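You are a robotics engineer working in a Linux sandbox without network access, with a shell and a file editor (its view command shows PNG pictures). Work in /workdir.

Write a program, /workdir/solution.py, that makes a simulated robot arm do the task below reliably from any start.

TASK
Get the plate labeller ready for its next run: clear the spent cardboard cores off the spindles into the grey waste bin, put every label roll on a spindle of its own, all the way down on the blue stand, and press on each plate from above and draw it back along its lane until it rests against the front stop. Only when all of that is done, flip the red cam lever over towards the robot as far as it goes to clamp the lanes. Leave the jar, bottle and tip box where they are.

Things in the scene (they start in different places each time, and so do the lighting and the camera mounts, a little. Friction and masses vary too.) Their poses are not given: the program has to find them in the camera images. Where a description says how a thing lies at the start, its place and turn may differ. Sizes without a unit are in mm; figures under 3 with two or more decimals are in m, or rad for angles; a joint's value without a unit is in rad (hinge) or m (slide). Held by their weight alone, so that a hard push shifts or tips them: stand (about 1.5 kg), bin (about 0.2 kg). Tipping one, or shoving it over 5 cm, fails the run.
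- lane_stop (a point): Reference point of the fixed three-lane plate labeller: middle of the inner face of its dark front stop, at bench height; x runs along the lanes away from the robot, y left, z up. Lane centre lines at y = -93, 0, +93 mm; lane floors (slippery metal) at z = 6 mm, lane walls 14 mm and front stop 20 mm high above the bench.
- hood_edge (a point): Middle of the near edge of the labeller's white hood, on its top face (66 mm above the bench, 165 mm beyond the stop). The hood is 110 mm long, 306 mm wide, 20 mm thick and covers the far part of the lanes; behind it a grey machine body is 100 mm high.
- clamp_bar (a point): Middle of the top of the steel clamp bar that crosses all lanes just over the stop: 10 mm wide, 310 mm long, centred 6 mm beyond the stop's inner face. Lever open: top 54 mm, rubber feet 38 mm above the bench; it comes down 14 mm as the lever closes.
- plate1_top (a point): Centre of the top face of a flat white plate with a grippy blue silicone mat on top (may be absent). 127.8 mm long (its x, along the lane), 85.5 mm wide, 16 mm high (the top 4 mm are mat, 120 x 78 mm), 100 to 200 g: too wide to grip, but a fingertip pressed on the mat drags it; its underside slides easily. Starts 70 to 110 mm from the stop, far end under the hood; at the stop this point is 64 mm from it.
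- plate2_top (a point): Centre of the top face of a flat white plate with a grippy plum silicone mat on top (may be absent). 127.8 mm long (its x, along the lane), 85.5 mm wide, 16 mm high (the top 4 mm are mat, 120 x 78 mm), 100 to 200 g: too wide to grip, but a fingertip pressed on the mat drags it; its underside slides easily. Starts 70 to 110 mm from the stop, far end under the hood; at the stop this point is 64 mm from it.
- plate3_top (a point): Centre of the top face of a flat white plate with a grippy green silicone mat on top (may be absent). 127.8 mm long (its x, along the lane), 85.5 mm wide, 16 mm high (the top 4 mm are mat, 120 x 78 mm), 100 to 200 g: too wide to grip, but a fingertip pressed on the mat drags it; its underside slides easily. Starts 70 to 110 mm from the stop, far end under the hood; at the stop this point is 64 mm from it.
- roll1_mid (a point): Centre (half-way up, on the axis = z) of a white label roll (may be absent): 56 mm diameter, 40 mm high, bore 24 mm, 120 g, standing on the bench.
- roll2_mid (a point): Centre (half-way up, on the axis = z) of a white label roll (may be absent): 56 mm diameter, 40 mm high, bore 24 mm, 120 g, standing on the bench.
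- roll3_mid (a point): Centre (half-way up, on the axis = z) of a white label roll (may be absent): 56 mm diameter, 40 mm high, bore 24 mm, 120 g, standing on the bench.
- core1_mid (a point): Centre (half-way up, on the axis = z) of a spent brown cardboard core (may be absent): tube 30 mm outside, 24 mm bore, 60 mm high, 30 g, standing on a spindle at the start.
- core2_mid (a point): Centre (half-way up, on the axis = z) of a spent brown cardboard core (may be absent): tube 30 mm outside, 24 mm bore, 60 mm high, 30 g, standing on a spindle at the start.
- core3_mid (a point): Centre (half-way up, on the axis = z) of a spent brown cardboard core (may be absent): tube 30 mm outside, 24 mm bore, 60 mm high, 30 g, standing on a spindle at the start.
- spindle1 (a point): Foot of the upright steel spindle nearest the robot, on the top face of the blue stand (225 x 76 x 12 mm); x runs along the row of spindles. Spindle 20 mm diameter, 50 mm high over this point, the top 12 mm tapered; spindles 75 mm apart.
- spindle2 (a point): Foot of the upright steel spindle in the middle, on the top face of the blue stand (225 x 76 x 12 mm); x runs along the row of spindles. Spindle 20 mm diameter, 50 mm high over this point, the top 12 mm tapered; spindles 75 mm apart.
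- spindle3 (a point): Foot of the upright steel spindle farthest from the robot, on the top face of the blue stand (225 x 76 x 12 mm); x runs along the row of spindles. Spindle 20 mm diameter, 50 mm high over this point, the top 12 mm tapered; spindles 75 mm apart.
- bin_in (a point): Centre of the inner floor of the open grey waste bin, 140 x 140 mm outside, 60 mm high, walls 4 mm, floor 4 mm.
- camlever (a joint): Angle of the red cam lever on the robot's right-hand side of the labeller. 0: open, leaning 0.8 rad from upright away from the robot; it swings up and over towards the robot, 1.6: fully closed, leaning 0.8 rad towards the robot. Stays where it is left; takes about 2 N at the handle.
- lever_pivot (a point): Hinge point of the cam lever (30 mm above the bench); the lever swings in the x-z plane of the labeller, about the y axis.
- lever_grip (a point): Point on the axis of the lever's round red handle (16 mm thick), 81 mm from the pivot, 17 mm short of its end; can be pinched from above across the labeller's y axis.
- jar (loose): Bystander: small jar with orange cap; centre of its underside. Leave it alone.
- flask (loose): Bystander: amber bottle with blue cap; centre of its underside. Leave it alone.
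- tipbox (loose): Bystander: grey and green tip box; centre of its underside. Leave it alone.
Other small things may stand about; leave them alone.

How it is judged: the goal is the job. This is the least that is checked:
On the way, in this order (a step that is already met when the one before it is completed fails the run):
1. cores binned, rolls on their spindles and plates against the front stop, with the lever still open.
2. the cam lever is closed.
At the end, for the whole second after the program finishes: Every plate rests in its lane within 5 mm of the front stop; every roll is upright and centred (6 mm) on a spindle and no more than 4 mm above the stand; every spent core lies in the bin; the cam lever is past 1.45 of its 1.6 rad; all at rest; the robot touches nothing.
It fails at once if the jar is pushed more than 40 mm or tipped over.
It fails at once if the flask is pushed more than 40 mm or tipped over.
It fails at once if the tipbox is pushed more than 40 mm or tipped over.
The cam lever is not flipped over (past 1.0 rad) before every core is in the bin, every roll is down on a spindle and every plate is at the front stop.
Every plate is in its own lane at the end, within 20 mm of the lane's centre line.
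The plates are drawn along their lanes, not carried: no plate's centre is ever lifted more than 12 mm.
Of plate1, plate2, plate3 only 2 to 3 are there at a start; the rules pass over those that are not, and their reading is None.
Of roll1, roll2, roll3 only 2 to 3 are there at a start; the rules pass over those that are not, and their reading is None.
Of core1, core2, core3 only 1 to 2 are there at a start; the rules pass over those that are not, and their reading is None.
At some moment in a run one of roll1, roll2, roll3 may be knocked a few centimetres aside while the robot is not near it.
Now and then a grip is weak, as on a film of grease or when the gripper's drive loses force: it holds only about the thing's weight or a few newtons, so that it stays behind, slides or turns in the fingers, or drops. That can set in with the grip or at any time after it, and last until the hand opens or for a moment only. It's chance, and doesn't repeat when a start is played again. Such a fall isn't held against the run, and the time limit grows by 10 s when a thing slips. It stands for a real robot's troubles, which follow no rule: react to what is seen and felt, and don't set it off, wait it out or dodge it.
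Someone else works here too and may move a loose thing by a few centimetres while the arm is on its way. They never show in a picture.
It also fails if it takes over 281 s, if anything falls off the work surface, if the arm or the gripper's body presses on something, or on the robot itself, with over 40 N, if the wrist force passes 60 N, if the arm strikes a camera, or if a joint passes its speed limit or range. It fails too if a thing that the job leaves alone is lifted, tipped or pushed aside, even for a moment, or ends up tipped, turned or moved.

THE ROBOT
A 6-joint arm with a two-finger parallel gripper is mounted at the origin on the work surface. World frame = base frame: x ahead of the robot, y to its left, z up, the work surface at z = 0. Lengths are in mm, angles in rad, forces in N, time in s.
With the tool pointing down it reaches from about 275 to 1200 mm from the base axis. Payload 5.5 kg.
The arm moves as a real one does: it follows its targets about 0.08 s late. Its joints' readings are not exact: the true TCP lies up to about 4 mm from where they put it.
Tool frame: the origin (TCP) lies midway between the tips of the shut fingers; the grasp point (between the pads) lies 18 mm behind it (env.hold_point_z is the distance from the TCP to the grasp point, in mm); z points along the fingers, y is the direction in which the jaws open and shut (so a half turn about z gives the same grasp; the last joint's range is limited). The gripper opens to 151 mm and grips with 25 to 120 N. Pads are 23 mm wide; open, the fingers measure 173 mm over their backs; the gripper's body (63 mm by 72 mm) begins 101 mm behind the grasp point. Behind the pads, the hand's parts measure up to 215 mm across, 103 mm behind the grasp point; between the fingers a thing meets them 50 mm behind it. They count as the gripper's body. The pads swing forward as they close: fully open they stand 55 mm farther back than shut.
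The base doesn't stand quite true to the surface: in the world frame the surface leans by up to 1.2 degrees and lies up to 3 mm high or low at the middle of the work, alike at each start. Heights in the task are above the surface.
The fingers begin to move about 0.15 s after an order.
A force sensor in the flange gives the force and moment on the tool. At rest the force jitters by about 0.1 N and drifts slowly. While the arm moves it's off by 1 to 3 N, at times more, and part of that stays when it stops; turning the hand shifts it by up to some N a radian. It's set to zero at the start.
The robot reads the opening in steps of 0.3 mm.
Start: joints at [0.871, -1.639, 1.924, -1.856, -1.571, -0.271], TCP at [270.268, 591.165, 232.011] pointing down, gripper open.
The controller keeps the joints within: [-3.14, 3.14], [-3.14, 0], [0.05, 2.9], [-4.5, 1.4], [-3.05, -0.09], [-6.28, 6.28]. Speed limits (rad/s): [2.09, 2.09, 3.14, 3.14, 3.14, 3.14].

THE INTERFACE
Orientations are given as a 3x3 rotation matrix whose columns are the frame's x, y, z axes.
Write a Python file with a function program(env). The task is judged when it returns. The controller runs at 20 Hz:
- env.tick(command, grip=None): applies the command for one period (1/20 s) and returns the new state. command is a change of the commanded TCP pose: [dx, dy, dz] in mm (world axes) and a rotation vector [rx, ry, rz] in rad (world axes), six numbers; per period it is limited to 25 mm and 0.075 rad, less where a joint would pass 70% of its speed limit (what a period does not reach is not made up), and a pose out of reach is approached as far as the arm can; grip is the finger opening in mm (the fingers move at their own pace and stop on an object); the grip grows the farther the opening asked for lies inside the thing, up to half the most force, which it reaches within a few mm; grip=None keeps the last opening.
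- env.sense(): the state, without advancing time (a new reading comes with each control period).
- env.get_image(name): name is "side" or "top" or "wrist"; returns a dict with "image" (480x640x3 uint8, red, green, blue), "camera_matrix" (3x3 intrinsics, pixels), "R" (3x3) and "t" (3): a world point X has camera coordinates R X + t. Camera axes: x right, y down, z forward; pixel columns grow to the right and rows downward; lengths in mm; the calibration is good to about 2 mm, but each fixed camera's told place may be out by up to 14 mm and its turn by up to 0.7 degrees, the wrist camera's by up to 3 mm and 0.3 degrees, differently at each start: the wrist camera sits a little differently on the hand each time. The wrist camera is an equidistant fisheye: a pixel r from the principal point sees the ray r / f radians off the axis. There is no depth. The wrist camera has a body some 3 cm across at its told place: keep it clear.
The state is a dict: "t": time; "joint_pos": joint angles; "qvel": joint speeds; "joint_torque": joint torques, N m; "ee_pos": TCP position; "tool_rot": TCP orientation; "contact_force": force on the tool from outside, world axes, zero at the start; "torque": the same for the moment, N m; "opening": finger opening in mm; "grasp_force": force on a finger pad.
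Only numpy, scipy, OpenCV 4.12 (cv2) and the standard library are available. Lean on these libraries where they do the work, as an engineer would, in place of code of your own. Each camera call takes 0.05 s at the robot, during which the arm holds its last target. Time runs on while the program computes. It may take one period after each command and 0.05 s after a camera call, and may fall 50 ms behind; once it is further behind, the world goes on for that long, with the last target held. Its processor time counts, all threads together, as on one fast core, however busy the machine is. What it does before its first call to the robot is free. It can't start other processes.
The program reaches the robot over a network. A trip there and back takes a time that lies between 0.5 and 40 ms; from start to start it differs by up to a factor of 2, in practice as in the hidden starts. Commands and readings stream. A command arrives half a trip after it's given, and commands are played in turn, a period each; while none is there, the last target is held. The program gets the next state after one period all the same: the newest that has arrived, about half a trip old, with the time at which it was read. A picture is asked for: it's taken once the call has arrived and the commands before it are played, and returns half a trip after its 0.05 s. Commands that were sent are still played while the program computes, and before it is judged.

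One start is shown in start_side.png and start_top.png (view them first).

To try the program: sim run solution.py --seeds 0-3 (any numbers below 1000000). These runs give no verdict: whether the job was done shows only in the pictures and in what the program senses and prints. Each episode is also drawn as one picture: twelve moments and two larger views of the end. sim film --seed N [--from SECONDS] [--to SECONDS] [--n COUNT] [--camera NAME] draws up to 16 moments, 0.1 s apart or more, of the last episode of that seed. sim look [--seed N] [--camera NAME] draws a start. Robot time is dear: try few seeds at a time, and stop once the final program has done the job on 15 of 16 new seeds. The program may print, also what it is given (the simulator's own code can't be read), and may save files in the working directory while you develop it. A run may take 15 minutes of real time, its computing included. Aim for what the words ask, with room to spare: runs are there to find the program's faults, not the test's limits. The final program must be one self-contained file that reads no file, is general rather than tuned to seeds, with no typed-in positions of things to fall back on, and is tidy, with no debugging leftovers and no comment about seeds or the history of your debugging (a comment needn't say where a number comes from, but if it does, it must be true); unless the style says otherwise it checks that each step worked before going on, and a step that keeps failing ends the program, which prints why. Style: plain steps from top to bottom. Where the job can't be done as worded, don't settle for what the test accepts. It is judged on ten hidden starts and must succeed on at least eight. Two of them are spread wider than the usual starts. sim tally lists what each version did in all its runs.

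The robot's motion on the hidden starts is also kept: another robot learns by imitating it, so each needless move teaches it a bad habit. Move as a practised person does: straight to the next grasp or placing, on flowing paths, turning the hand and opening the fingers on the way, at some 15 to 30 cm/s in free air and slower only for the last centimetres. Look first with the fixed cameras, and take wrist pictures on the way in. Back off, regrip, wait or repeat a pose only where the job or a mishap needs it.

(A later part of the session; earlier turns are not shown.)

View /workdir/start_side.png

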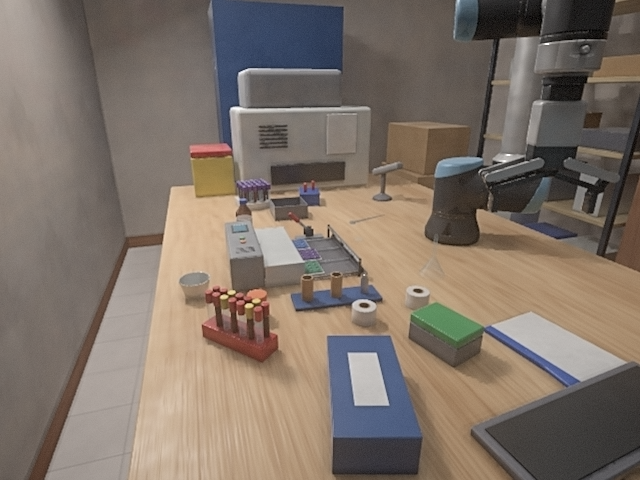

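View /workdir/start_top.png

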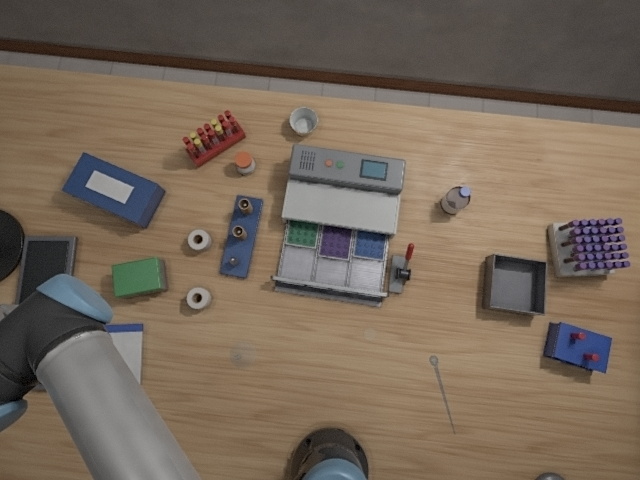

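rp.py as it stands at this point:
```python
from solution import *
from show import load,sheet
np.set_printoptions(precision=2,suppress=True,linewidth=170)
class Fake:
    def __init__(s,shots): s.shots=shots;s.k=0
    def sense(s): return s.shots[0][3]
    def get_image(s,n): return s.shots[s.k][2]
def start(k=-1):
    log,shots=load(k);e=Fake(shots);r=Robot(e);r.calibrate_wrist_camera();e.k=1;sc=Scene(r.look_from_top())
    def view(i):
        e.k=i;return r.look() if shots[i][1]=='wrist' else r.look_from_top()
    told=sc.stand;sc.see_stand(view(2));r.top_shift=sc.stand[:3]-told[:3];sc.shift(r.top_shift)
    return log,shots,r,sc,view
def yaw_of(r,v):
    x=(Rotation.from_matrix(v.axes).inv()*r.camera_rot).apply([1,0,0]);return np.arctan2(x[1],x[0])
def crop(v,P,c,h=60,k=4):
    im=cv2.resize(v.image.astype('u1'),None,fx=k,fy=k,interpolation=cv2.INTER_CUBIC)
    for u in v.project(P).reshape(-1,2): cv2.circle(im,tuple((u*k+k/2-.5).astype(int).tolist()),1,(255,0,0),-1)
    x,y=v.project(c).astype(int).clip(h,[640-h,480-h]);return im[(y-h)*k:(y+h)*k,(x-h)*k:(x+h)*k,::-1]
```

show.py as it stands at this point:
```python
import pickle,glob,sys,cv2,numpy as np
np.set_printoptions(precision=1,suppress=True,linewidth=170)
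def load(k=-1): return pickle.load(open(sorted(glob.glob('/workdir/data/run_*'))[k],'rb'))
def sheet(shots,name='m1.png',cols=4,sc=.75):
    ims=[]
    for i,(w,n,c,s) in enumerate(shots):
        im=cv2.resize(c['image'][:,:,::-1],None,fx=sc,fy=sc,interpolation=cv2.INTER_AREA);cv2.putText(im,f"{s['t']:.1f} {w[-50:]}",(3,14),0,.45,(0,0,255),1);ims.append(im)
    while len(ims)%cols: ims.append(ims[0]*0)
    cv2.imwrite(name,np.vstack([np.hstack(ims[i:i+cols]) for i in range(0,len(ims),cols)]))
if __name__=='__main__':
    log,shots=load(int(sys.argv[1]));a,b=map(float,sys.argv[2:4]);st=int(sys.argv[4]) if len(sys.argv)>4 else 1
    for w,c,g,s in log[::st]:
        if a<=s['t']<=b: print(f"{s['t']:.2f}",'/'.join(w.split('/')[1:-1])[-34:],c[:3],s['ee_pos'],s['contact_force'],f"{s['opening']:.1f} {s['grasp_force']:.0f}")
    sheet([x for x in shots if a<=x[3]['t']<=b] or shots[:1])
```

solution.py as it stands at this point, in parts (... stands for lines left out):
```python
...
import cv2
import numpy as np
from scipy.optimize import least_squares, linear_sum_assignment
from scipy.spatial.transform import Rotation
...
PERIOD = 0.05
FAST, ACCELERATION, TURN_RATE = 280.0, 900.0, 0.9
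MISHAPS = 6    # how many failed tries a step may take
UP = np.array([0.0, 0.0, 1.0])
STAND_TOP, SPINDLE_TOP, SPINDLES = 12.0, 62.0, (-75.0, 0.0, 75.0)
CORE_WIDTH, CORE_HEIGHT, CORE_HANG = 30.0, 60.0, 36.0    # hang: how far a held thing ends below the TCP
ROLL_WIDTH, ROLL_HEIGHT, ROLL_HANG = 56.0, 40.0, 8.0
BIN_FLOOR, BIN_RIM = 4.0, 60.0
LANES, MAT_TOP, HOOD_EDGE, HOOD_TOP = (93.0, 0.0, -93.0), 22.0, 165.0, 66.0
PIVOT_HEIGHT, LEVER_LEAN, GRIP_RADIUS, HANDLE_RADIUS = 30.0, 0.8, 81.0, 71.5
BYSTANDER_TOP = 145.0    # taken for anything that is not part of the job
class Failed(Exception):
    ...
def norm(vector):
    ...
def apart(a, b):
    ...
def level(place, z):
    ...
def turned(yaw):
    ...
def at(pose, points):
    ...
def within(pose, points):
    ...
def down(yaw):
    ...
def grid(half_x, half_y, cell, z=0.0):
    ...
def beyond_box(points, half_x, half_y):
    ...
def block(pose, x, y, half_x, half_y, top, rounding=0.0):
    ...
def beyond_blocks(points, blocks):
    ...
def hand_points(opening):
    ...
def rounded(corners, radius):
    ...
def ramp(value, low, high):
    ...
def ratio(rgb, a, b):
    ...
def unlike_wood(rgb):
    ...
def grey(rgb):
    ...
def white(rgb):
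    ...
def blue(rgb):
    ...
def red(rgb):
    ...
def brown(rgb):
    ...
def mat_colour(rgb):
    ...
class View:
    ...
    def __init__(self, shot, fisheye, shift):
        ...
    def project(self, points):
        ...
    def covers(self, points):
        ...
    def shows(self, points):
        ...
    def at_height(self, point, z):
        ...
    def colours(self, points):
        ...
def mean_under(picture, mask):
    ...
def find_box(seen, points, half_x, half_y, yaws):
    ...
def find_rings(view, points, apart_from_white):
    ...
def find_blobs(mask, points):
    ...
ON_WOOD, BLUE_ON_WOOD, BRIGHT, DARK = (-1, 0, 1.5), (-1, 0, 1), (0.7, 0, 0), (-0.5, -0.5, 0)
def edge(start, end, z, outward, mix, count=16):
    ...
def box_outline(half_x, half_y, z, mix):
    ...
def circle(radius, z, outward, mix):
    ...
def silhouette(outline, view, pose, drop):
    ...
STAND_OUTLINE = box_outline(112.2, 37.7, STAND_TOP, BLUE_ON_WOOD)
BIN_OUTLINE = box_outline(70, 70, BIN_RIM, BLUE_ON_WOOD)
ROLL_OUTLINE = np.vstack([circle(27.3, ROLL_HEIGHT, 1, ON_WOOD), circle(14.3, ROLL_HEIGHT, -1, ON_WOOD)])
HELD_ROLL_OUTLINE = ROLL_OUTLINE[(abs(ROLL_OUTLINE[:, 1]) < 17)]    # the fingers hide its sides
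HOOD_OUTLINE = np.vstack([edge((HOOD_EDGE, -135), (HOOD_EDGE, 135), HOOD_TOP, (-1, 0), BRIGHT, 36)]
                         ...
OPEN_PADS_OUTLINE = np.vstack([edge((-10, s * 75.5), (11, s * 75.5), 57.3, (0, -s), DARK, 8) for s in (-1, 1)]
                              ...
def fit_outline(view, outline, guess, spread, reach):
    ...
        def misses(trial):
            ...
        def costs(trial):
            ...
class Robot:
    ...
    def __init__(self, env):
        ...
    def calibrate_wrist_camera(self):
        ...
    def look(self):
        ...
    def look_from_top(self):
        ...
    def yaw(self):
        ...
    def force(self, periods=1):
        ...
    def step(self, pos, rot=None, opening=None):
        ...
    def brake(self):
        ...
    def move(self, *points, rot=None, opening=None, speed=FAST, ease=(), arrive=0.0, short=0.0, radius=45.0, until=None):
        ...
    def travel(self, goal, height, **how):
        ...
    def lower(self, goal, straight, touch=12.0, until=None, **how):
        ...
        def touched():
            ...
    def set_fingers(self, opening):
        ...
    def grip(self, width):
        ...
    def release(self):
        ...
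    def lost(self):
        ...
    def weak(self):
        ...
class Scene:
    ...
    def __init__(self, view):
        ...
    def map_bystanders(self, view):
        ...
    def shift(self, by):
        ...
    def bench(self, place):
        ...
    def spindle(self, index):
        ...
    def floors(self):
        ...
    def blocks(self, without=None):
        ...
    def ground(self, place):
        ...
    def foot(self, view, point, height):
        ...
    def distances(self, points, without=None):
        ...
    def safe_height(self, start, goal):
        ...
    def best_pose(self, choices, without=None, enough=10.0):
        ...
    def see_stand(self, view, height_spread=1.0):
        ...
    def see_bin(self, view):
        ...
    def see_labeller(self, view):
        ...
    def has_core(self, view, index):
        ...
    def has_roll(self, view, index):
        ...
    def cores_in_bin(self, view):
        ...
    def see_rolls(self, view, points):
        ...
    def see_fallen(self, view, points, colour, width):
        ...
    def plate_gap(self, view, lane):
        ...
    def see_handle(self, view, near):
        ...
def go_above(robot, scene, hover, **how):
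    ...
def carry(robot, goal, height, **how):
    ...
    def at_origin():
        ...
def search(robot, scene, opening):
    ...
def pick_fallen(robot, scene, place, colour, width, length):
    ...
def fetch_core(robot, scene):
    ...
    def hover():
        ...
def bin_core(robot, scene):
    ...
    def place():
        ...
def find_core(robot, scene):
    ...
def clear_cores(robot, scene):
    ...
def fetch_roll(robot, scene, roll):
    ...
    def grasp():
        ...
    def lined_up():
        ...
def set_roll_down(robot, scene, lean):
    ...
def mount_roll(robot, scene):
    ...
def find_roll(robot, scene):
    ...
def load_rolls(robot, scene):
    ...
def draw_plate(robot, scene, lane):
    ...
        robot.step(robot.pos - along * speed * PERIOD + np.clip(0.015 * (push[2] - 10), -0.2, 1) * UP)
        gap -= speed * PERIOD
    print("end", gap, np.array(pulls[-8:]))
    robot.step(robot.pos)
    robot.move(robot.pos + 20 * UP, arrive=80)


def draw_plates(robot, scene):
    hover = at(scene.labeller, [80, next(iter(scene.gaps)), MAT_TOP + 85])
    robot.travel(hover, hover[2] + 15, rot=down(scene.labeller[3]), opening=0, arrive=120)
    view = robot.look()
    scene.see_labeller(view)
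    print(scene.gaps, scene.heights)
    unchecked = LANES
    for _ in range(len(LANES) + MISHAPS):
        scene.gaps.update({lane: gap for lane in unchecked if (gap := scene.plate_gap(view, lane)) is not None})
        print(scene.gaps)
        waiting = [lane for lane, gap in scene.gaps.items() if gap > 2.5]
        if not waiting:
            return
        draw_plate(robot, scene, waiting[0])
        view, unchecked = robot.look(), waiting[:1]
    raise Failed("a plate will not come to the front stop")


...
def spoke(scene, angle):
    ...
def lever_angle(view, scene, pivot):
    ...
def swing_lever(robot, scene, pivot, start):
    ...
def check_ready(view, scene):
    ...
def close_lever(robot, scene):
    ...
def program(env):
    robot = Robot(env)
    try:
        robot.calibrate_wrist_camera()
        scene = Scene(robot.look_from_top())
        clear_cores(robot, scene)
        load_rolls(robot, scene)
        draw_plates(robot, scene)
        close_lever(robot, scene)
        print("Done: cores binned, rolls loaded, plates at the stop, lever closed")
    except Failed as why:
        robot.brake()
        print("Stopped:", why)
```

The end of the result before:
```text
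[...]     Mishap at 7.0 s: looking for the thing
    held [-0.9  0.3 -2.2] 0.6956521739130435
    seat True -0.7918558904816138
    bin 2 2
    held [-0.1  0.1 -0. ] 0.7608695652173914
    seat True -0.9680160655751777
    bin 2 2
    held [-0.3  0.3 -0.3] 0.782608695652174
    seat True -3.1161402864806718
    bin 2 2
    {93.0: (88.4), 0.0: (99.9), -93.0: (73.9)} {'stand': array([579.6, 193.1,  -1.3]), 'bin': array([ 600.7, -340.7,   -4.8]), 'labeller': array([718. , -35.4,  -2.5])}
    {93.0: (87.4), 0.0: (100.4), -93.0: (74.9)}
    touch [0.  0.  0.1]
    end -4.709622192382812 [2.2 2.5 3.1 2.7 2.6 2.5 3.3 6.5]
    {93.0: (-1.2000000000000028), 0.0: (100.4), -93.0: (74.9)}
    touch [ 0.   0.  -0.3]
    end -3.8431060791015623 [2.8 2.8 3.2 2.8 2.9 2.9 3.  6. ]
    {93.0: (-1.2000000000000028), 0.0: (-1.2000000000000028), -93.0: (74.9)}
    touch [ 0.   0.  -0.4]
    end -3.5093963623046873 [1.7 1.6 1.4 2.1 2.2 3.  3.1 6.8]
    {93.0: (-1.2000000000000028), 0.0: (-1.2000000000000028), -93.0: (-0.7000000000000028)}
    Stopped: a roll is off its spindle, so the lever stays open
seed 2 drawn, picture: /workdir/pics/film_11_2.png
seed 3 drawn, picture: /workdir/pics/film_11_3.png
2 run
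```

```bash
cd /workdir; python3 - <<'E'
from rp import *
l2,s2=load(-2);l3,s3=load(-1)
a=[x for x in s2 if 'close_lever' in x[0]][:3]+[x for x in s2 if 'mount_roll/look' in x[0]][:1]+[x for x in s3 if 'close_lever' in x[0]]+[x for x in s3 if 'find_core' in x[0] or 'pick' in x[0]]+[x for x in s3 if 'mount_roll/look' in x[0]][:1]
sheet(a,cols=3,sc=1)
E
python3 show.py -2 0 0 >/dev/null 2>&1 --; python3 - <<'E'
import sys;sys.path.insert(0,'/workdir')
from rp import *
l2,s2=load(-2);l3,s3=load(-1)
a=[x for x in s2 if 'close_lever' in x[0]][:3]+[x for x in s2 if 'mount_roll/look' in x[0]][:1]+[x for x in s3 if 'close_lever' in x[0]]+[x for x in s3 if 'find_core' in x[0] or 'pick' in x[0]]+[x for x in s3 if 'mount_roll/look' in x[0]][:1]
sheet(a,'/workdir/m1.png',cols=3,sc=1)
for l in (l2,l3):
    best={}
    for w,c,g,s in l:
        k='/'.join(w.split('/')[1:3]);best[k]=max(best.get(k,(0,0)),(round(float(np.linalg.norm(s['contact_force']))),round(s['t'],1)))
    print({k:v for k,v in best.items() if v[0]>14})
for w,c,g,s in l3:
    if 6<s['t']<7.2: print(round(s['t'],2),s['ee_pos'],s['opening'],s['grasp_force'])
E
```

View /workdir/m1.png

```text
{'fetch_roll/grip': (17, 21.9), 'mount_roll/lower': (52, 26.3)}
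{'fetch_core/grip': (16, 4.2), 'mount_roll/lower': (58, 20.1), 'mount_roll/release': (18, 14.2), 'draw_plate/lower': (17, 34.8), 'swing_lever/step': (42, 39.2), 'swing_lever/set_fingers': (49, 44.5)}
6.01 [ 479.84 -151.64  167.04] 25.92 60.42184136364455
6.06 [ 482.54 -165.28  167.05] 25.92 60.42205959436623
6.11 [ 485.22 -178.9   167.04] 25.92 60.42245625377686
6.16 [ 487.92 -192.52  167.04] 25.92 60.42310947197016
6.21 [ 490.62 -206.14  167.05] 25.92 60.42344675409684
6.26 [ 493.33 -219.78  167.05] 25.92 60.424029219256326
6.31 [ 496.04 -233.4   167.08] 25.92 60.4241031739484
6.36 [ 498.72 -247.01  167.06] 25.92 60.424765449138135
6.41 [ 501.41 -260.65  167.05] 25.92 60.425601435021775
6.46 [ 504.11 -274.28  167.06] 25.92 60.42593039064758
6.51 [ 506.81 -287.89  167.06] 25.92 60.4260015215764
6.56 [ 509.52 -301.52  167.07] 25.92 60.42672927669492
6.61 [ 512.21 -315.16  167.09] 25.92 60.42684832951916
6.66 [ 514.92 -328.77  167.07] 25.92 60.42757319860293
6.71 [ 517.6  -342.4   167.06] 25.92 60.42798911954491
6.76 [ 520.3  -356.03  167.06] 25.92 60.42827026387667
6.81 [ 523.01 -369.67  167.06] 25.92 60.4284767720948
6.86 [ 525.74 -383.23  166.81] 25.92 60.42993138789066
6.91 [ 528.33 -396.13  165.54] 25.92 60.432486197069515
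6.96 [ 530.55 -407.17  162.57] 25.92 60.43475142217381
7.01 [ 532.23 -415.79  157.66] 25.92 60.43553849608319
7.06 [ 533.46 -422.02  150.9 ] 25.92 60.43659077417881
7.11 [ 534.12 -425.8   142.92] 25.92 60.43487115352043
```

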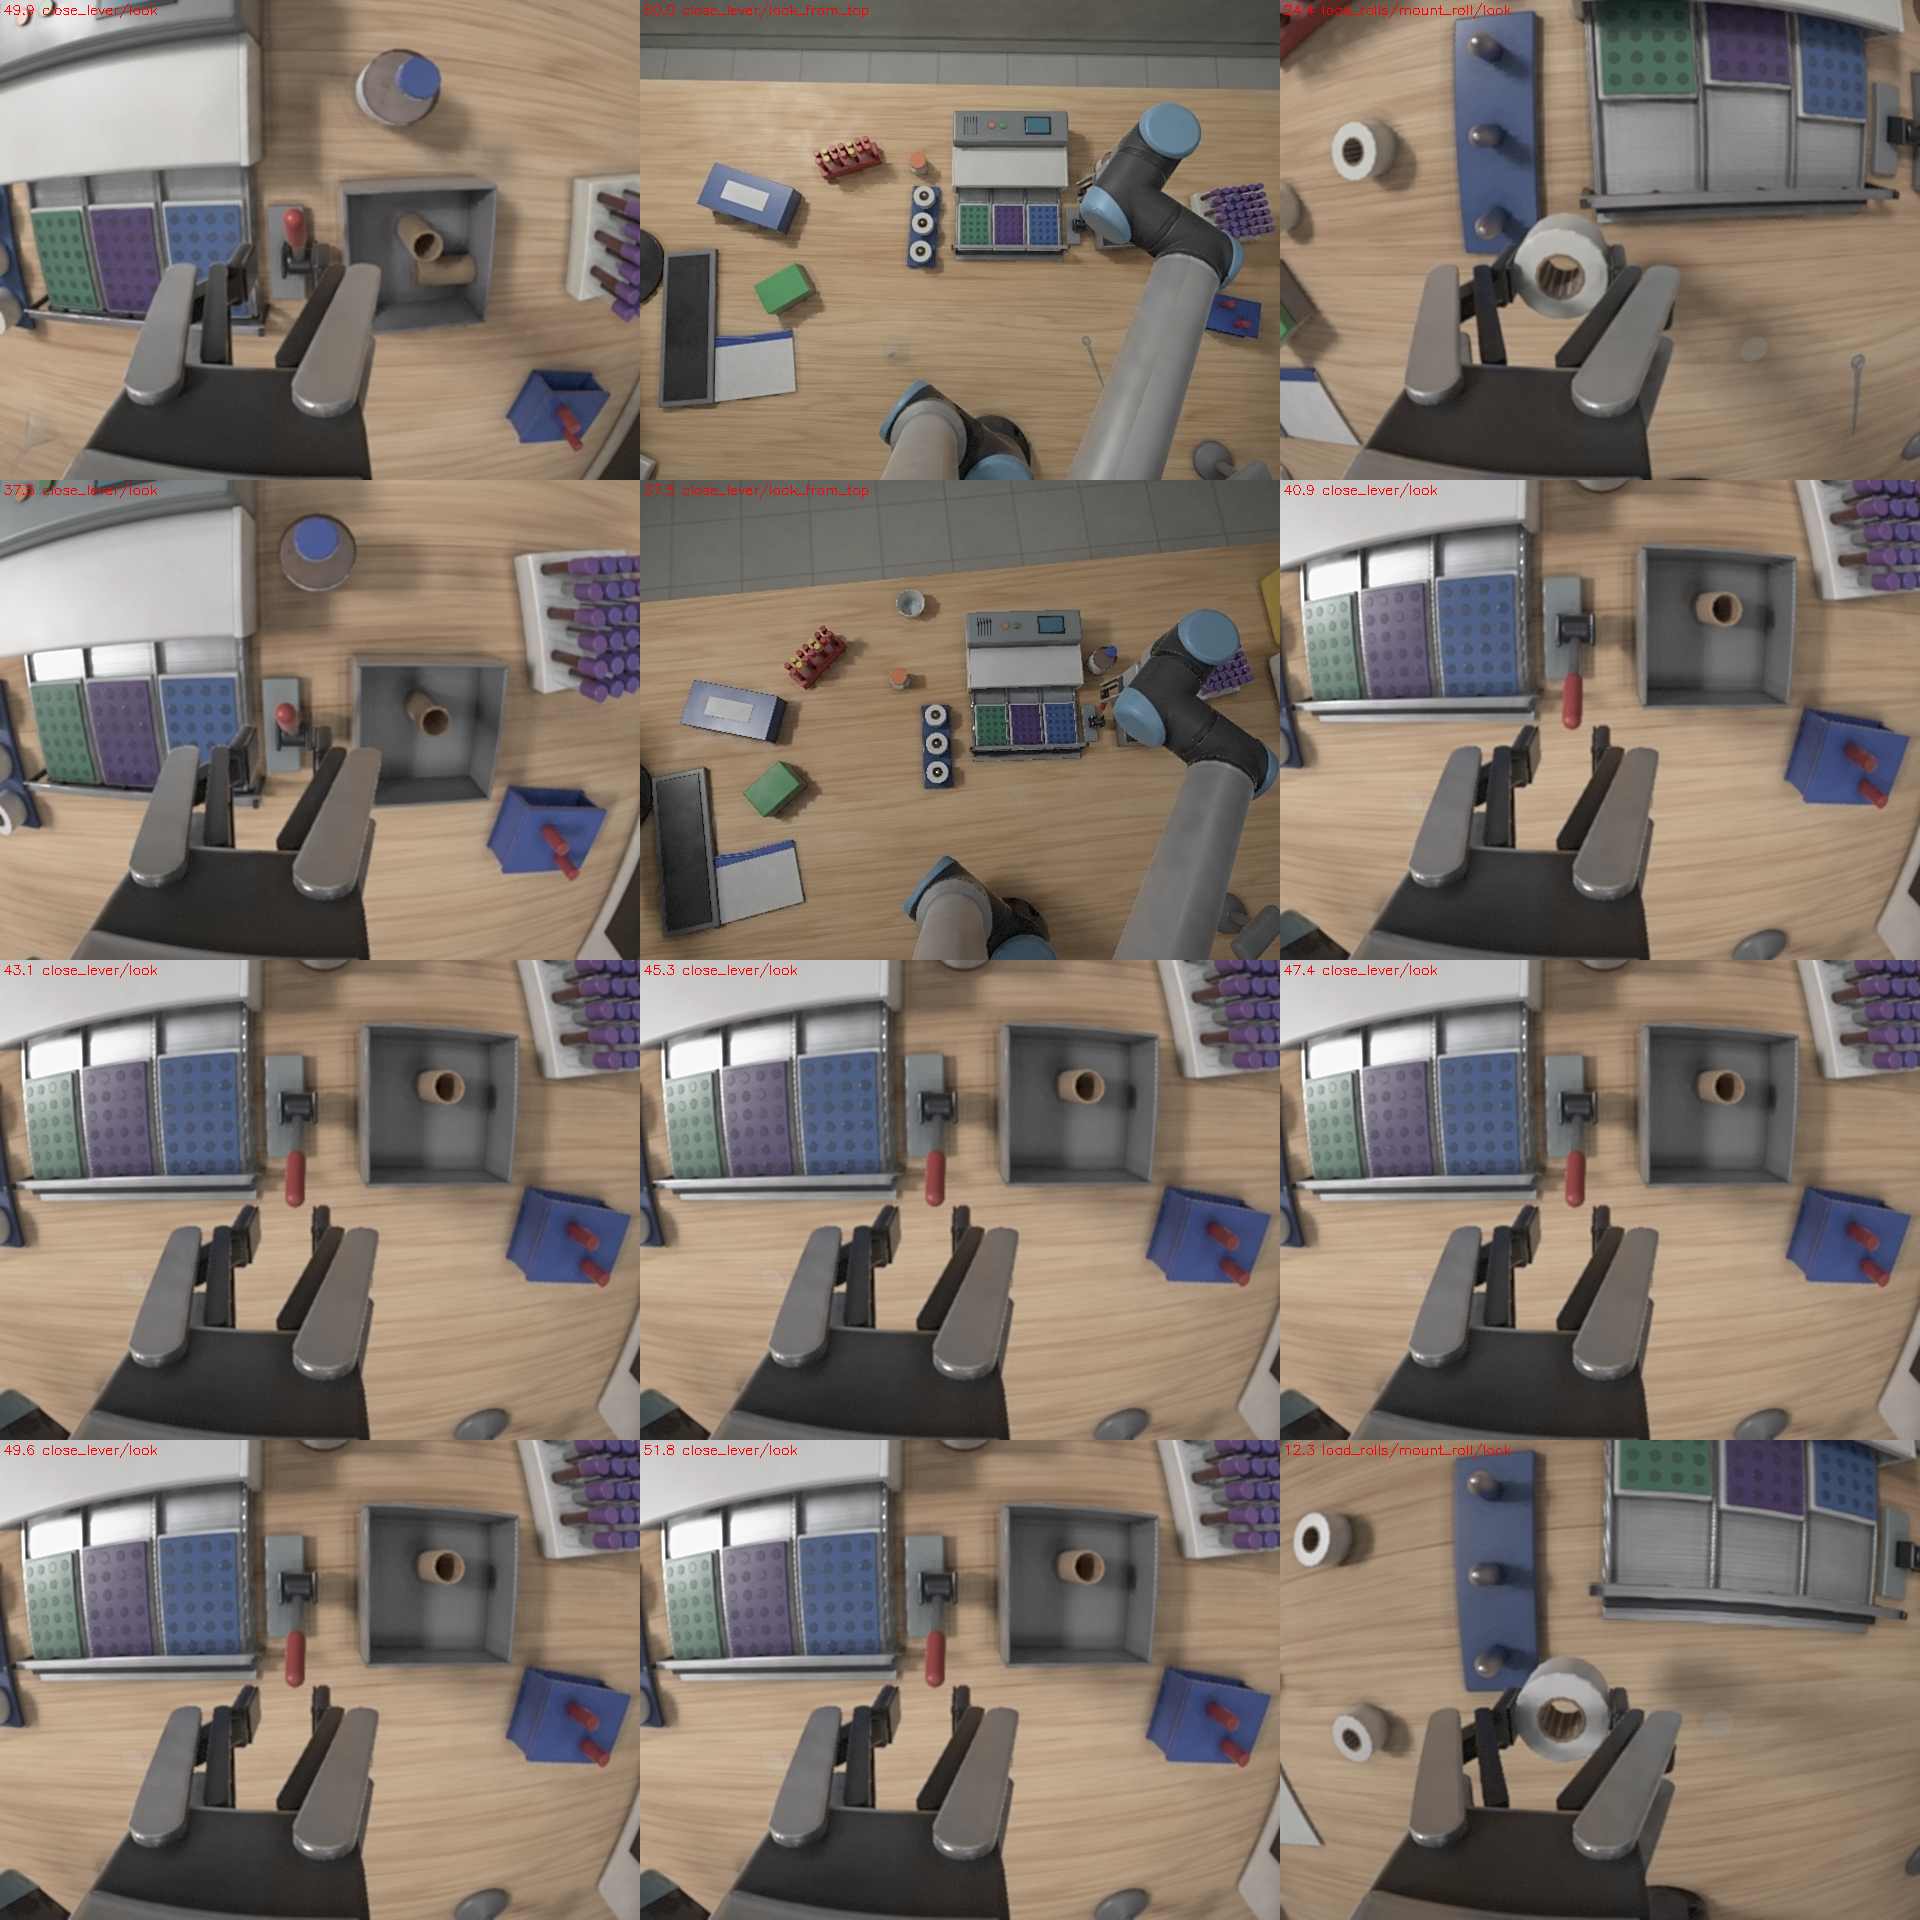

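```bash
cd /workdir; python3 - <<'E'
from rp import *
import time
def replay(k):
    log,shots,r,sc,view=start(k)
    for i,s in enumerate(shots):
        if 'bin_core/look' in s[0]: sc.see_bin(view(i))
        if 'mount_roll/look' in s[0]: sc.see_stand(view(i),.05)
    i0=[i for i,s in enumerate(shots) if 'draw_plates' in s[0]][0];sc.see_labeller(view(i0))
    sc.rolls=[];sc.cores=[]
    for i,s in enumerate(shots):
        v=view(i)
        if s[1]=='top' and i>1:
            t=time.time();o=sc.see_rolls(v,sc.area);print(s[0],o,round(time.time()-t,3));sc.rolls=[]
            if 'close' in s[0]:
                for j in range(3):
                    face=sc.spindle(j)+40*UP;print([g-face for g in find_rings(v,grid(50,50,2.)+face,False)])
        elif 'close' in s[0]: print(sc.see_handle(v,[64,-191]),within(sc.labeller,v.eye))
    return log,shots
replay(-1);log,shots=replay(-2)
for w,c,g,s in log:
    if 6.3<s['t']<7.1 or 26<s['t']<26.5: print(round(s['t'],2),c[:3],s['ee_pos'],s['contact_force'],round(s['opening'],1),round(s['grasp_force']))
sheet([x for x in shots if 4<x[3]['t']<17])
E
```

View /workdir/m1.png

```text
clear_cores/bin_core/release/look_from_top [array([349.75, 316.24,  -0.07]), array([ 364.14, -303.  ,   -3.91]), array([563.84, 320.5 ,   0.88])] 0.085
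load_rolls/mount_roll/release/look_from_top [array([349.78, 316.38,  -0.07]), array([563.92, 320.58,   0.88])] 0.061
load_rolls/mount_roll/release/look_from_top [array([563.99, 320.56,   0.88])] 0.05
load_rolls/mount_roll/release/look_from_top [] 0.046
[ 106.1  -188.92   79.81] [ 193.51 -218.54  360.99]
close_lever/look_from_top [] 0.068
[array([ 1.75, -1.75,  0.  ])]
[array([ 2.  , -2.57,  0.  ])]
[array([ 2.73, -2.91,  0.  ])]
[  17.   -191.48   79.81] [  94.55 -215.57  363.06]
[  17.25 -191.76   79.81] [  92.87 -213.33  363.06]
[  17.35 -191.72   79.81] [  92.37 -213.31  363.05]
[  17.25 -191.76   79.81] [  92.87 -213.32  363.06]
[  17.33 -191.74   79.81] [  92.87 -213.35  363.06]
[  17.18 -191.73   79.81] [  92.87 -213.34  363.06]
clear_cores/bin_core/release/look_from_top [array([ 473.66, -372.23,   -4.55]), array([534.08, 483.32,   1.48]), array([582.23, 328.09,   0.34])] 0.059
clear_cores/bin_core/release/look_from_top [array([ 473.29, -372.14,   -4.56]), array([534.08, 483.29,   1.48]), array([582.2 , 328.09,   0.33])] 0.06
load_rolls/mount_roll/release/look_from_top [array([534.09, 483.32,   1.48])] 0.05
load_rolls/mount_roll/release/look_from_top [array([534.09, 483.32,   1.48])] 0.05
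load_rolls/mount_roll/release/look_from_top [] 0.052
[ 119.19 -191.28   79.81] [ 199.79 -213.14  359.03]
close_lever/look_from_top [] 0.062
[array([1., 0., 0.])]
[array([3., 0., 0.])]
[]
6.32 [ 0.   0.  -1.4] [503.32 195.14  65.48] [ 0.31 -1.63 -0.73] 28.2 11
6.37 [ 0.   0.  -1.4] [503.33 195.15  64.1 ] [ 0.1  -1.46 -0.89] 28.2 11
6.42 [ 0.   0.  -1.4] [503.33 195.14  62.71] [ 0.45 -1.71 -0.73] 28.2 11
6.47 [ 0.   0.  -1.4] [503.33 195.15  61.31] [ 0.5  -1.87 -0.53] 28.2 11
6.52 [ 0.   0.  -1.4] [503.33 195.13  59.9 ] [-0.19 -1.92 -0.63] 28.2 11
6.57 [ 0.   0.  -1.4] [503.35 195.15  58.53] [ 0.11 -1.36 -0.08] 28.2 11
6.62 [ 0.   0.  -1.4] [503.32 195.16  57.11] [ 0.71 -1.39  0.16] 28.2 11
6.67 [ 0.   0.  -1.4] [503.33 195.15  55.74] [ 0.55 -1.52 -0.14] 28.2 11
6.72 [ 0.   0.  -1.4] [503.34 195.14  54.35] [ 0.2  -1.54 -0.65] 28.2 11
6.77 [ 0.   0.  -1.4] [503.34 195.15  52.93] [ 0.7  -1.46 -0.44] 28.2 11
6.82 [ 0.   0.  -1.4] [503.33 195.16  51.54] [-0.   -2.16 -0.65] 28.2 11
6.87 [ 0.    0.   -0.74] [503.32 195.14  50.14] [ 0.13 -1.92 -1.26] 28.2 11
6.92 [ 0.   0.  -0.7] [503.29 195.14  48.96] [ 0.29 -2.13  0.35] 28.2 11
6.97 [ 0.   0.  -0.7] [503.36 195.12  48.13] [-0.01 -1.86  0.55] 28.2 11
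7.02 [0. 0. 0.] [503.42 195.12  47.41] [ 0.18 -2.58  1.01] 28.2 11
7.07 [0. 0. 0.] [503.37 195.13  46.92] [ 0.07 -2.75  0.91] 28.2 11
26.04 [ 0.    0.   -1.23] [504.77 195.17  25.07] [ 0.1  -2.12 -2.03] 53.0 63
26.09 [ 0.    0.   -1.23] [504.78 195.18  23.76] [ 0.08 -0.99 -2.53] 53.0 63
26.14 [ 0.    0.   -1.23] [504.78 195.19  22.5 ] [ 0.52 -1.25 -1.67] 53.0 63
26.19 [ 0.    0.   -1.23] [504.82 195.17  21.3 ] [ 0.38 -1.78 -1.51] 53.0 63
26.24 [ 0.    0.   -1.23] [505.47 195.23  20.62] [-6.47 -2.65 30.  ] 53.0 66
26.29 [0.   0.   2.37] [506.49 195.31  20.43] [-12.72  -3.26  49.92] 53.0 68
26.34 [0. 0. 0.] [506.78 195.37  20.69] [ 0.87 -1.14 13.9 ] 53.0 64
```

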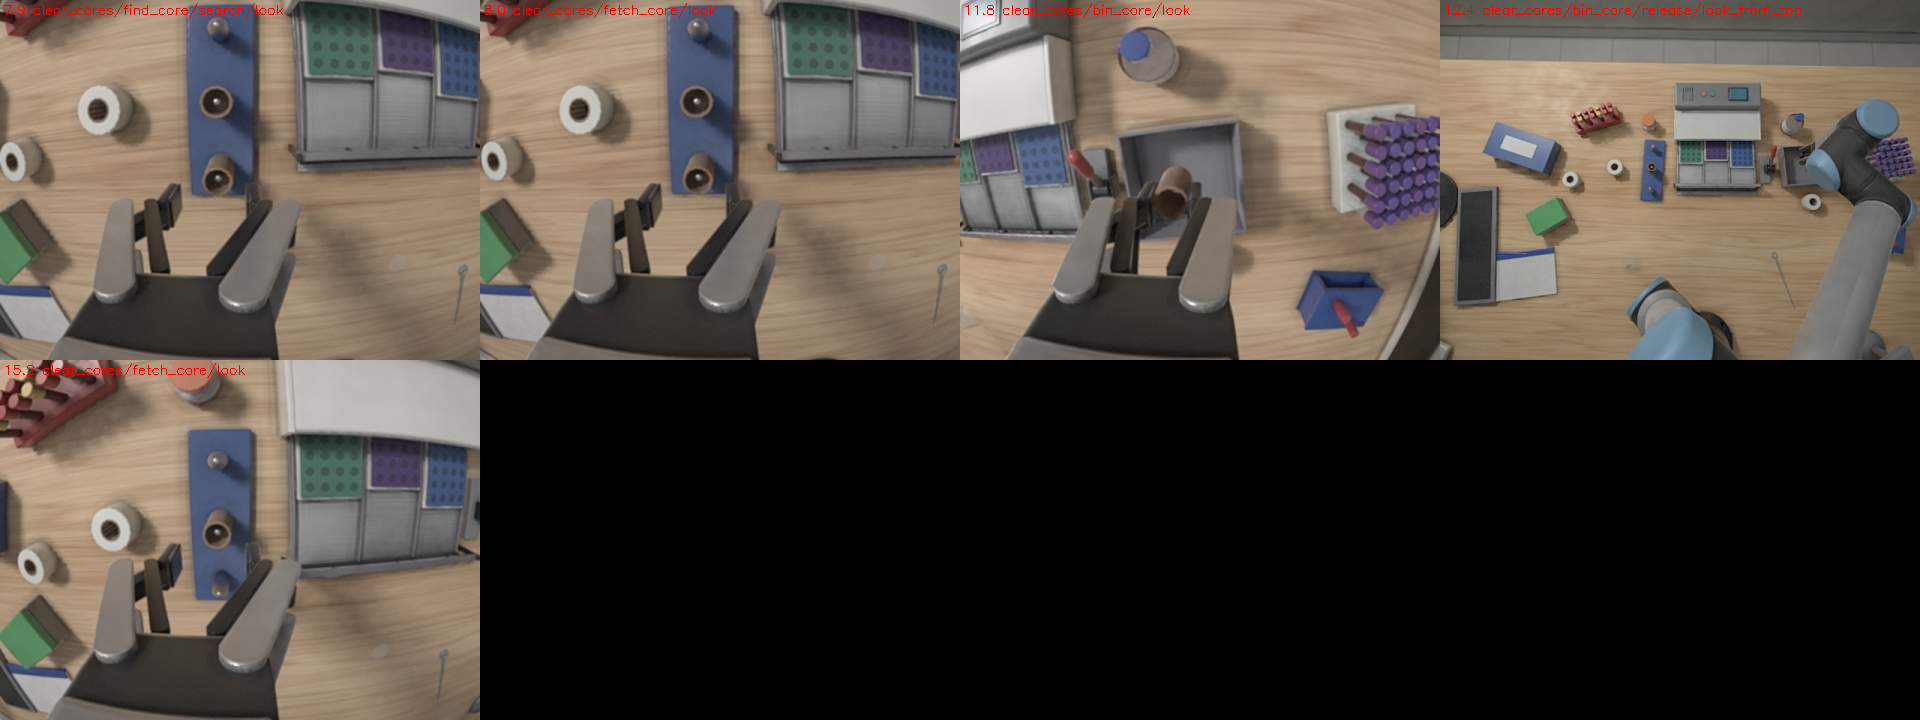

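```bash
cd /workdir; cat > probe2.txt <<'E'
def program(env):
    r=Robot(env);r.calibrate_wrist_camera();sc=Scene(r.look_from_top());out=[]
    def touch(p,h):
        r.travel(level(p,h+30),110,rot=down(0),opening=0);r.wait(3)
        r.lower(level(p,h-12),20,2.5,speed=60,ease=[(22,8)]);r.wait(2)
        out.append([*r.state['ee_pos'][:2],r.state['ee_pos'][2]-h]);r.move(r.pos+30*UP)
    r.move(np.array([360,110,170.]),rot=down(0),opening=0)
    touch([360,110],0)
    for y in (110,-110): touch(at(sc.labeller,[215,y,0]),66)
    touch([330,-200],0)
    o=np.array(out);A=np.c_[o[:,0]-550,o[:,1],np.ones(4)];x=np.linalg.lstsq(A,o[:,2])[0];print(o.round(1),x.round(4),(A@x-o[:,2]).round(2))
E
cat solution.py probe2.txt > probe2.py; sim run probe2.py --seeds 2-3
```

```text
seed 2: stopped at 3.39 s: the program stopped with an error, or used up its computing time (3.39 s, 0.4 s of it while the program computed)
  peaks (forces smoothed over 0.04 s; joint_speed as a share of its limit): {'wrist_N': 1.81, 'joint_speed': 0.38}; upsets: ['roll1 was moved 19 mm at 1.8 s']
  printed:
    Traceback (most recent call last):
      File "/workdir/probe2.py", line 1058, in program
        touch([360,110],0)
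        ~~~~~^^^^^^^^^^^^^
      File "/workdir/probe2.py", line 1054, in touch
        r.travel(level(p,h+30),110,rot=down(0),opening=0);r.wait(3)
                                                          ^^^^^^
    AttributeError: 'Robot' object has no attribute 'wait'
seed 3: stopped at 3.28 s: the program stopped with an error, or used up its computing time (3.28 s, 0.28 s of it while the program computed)
  peaks (forces smoothed over 0.04 s; joint_speed as a share of its limit): {'wrist_N': 1.82, 'joint_speed': 0.38}; upsets: ['roll1 was moved 25 mm at 3.2 s']
  printed:
    Traceback (most recent call last):
      File "/workdir/probe2.py", line 1058, in program
        touch([360,110],0)
        ~~~~~^^^^^^^^^^^^^
      File "/workdir/probe2.py", line 1054, in touch
        r.travel(level(p,h+30),110,rot=down(0),opening=0);r.wait(3)
                                                          ^^^^^^
    AttributeError: 'Robot' object has no attribute 'wait'
seed 2 drawn, picture: /workdir/pics/film_13_2.png
seed 3 drawn, picture: /workdir/pics/film_13_3.png
2 run
```

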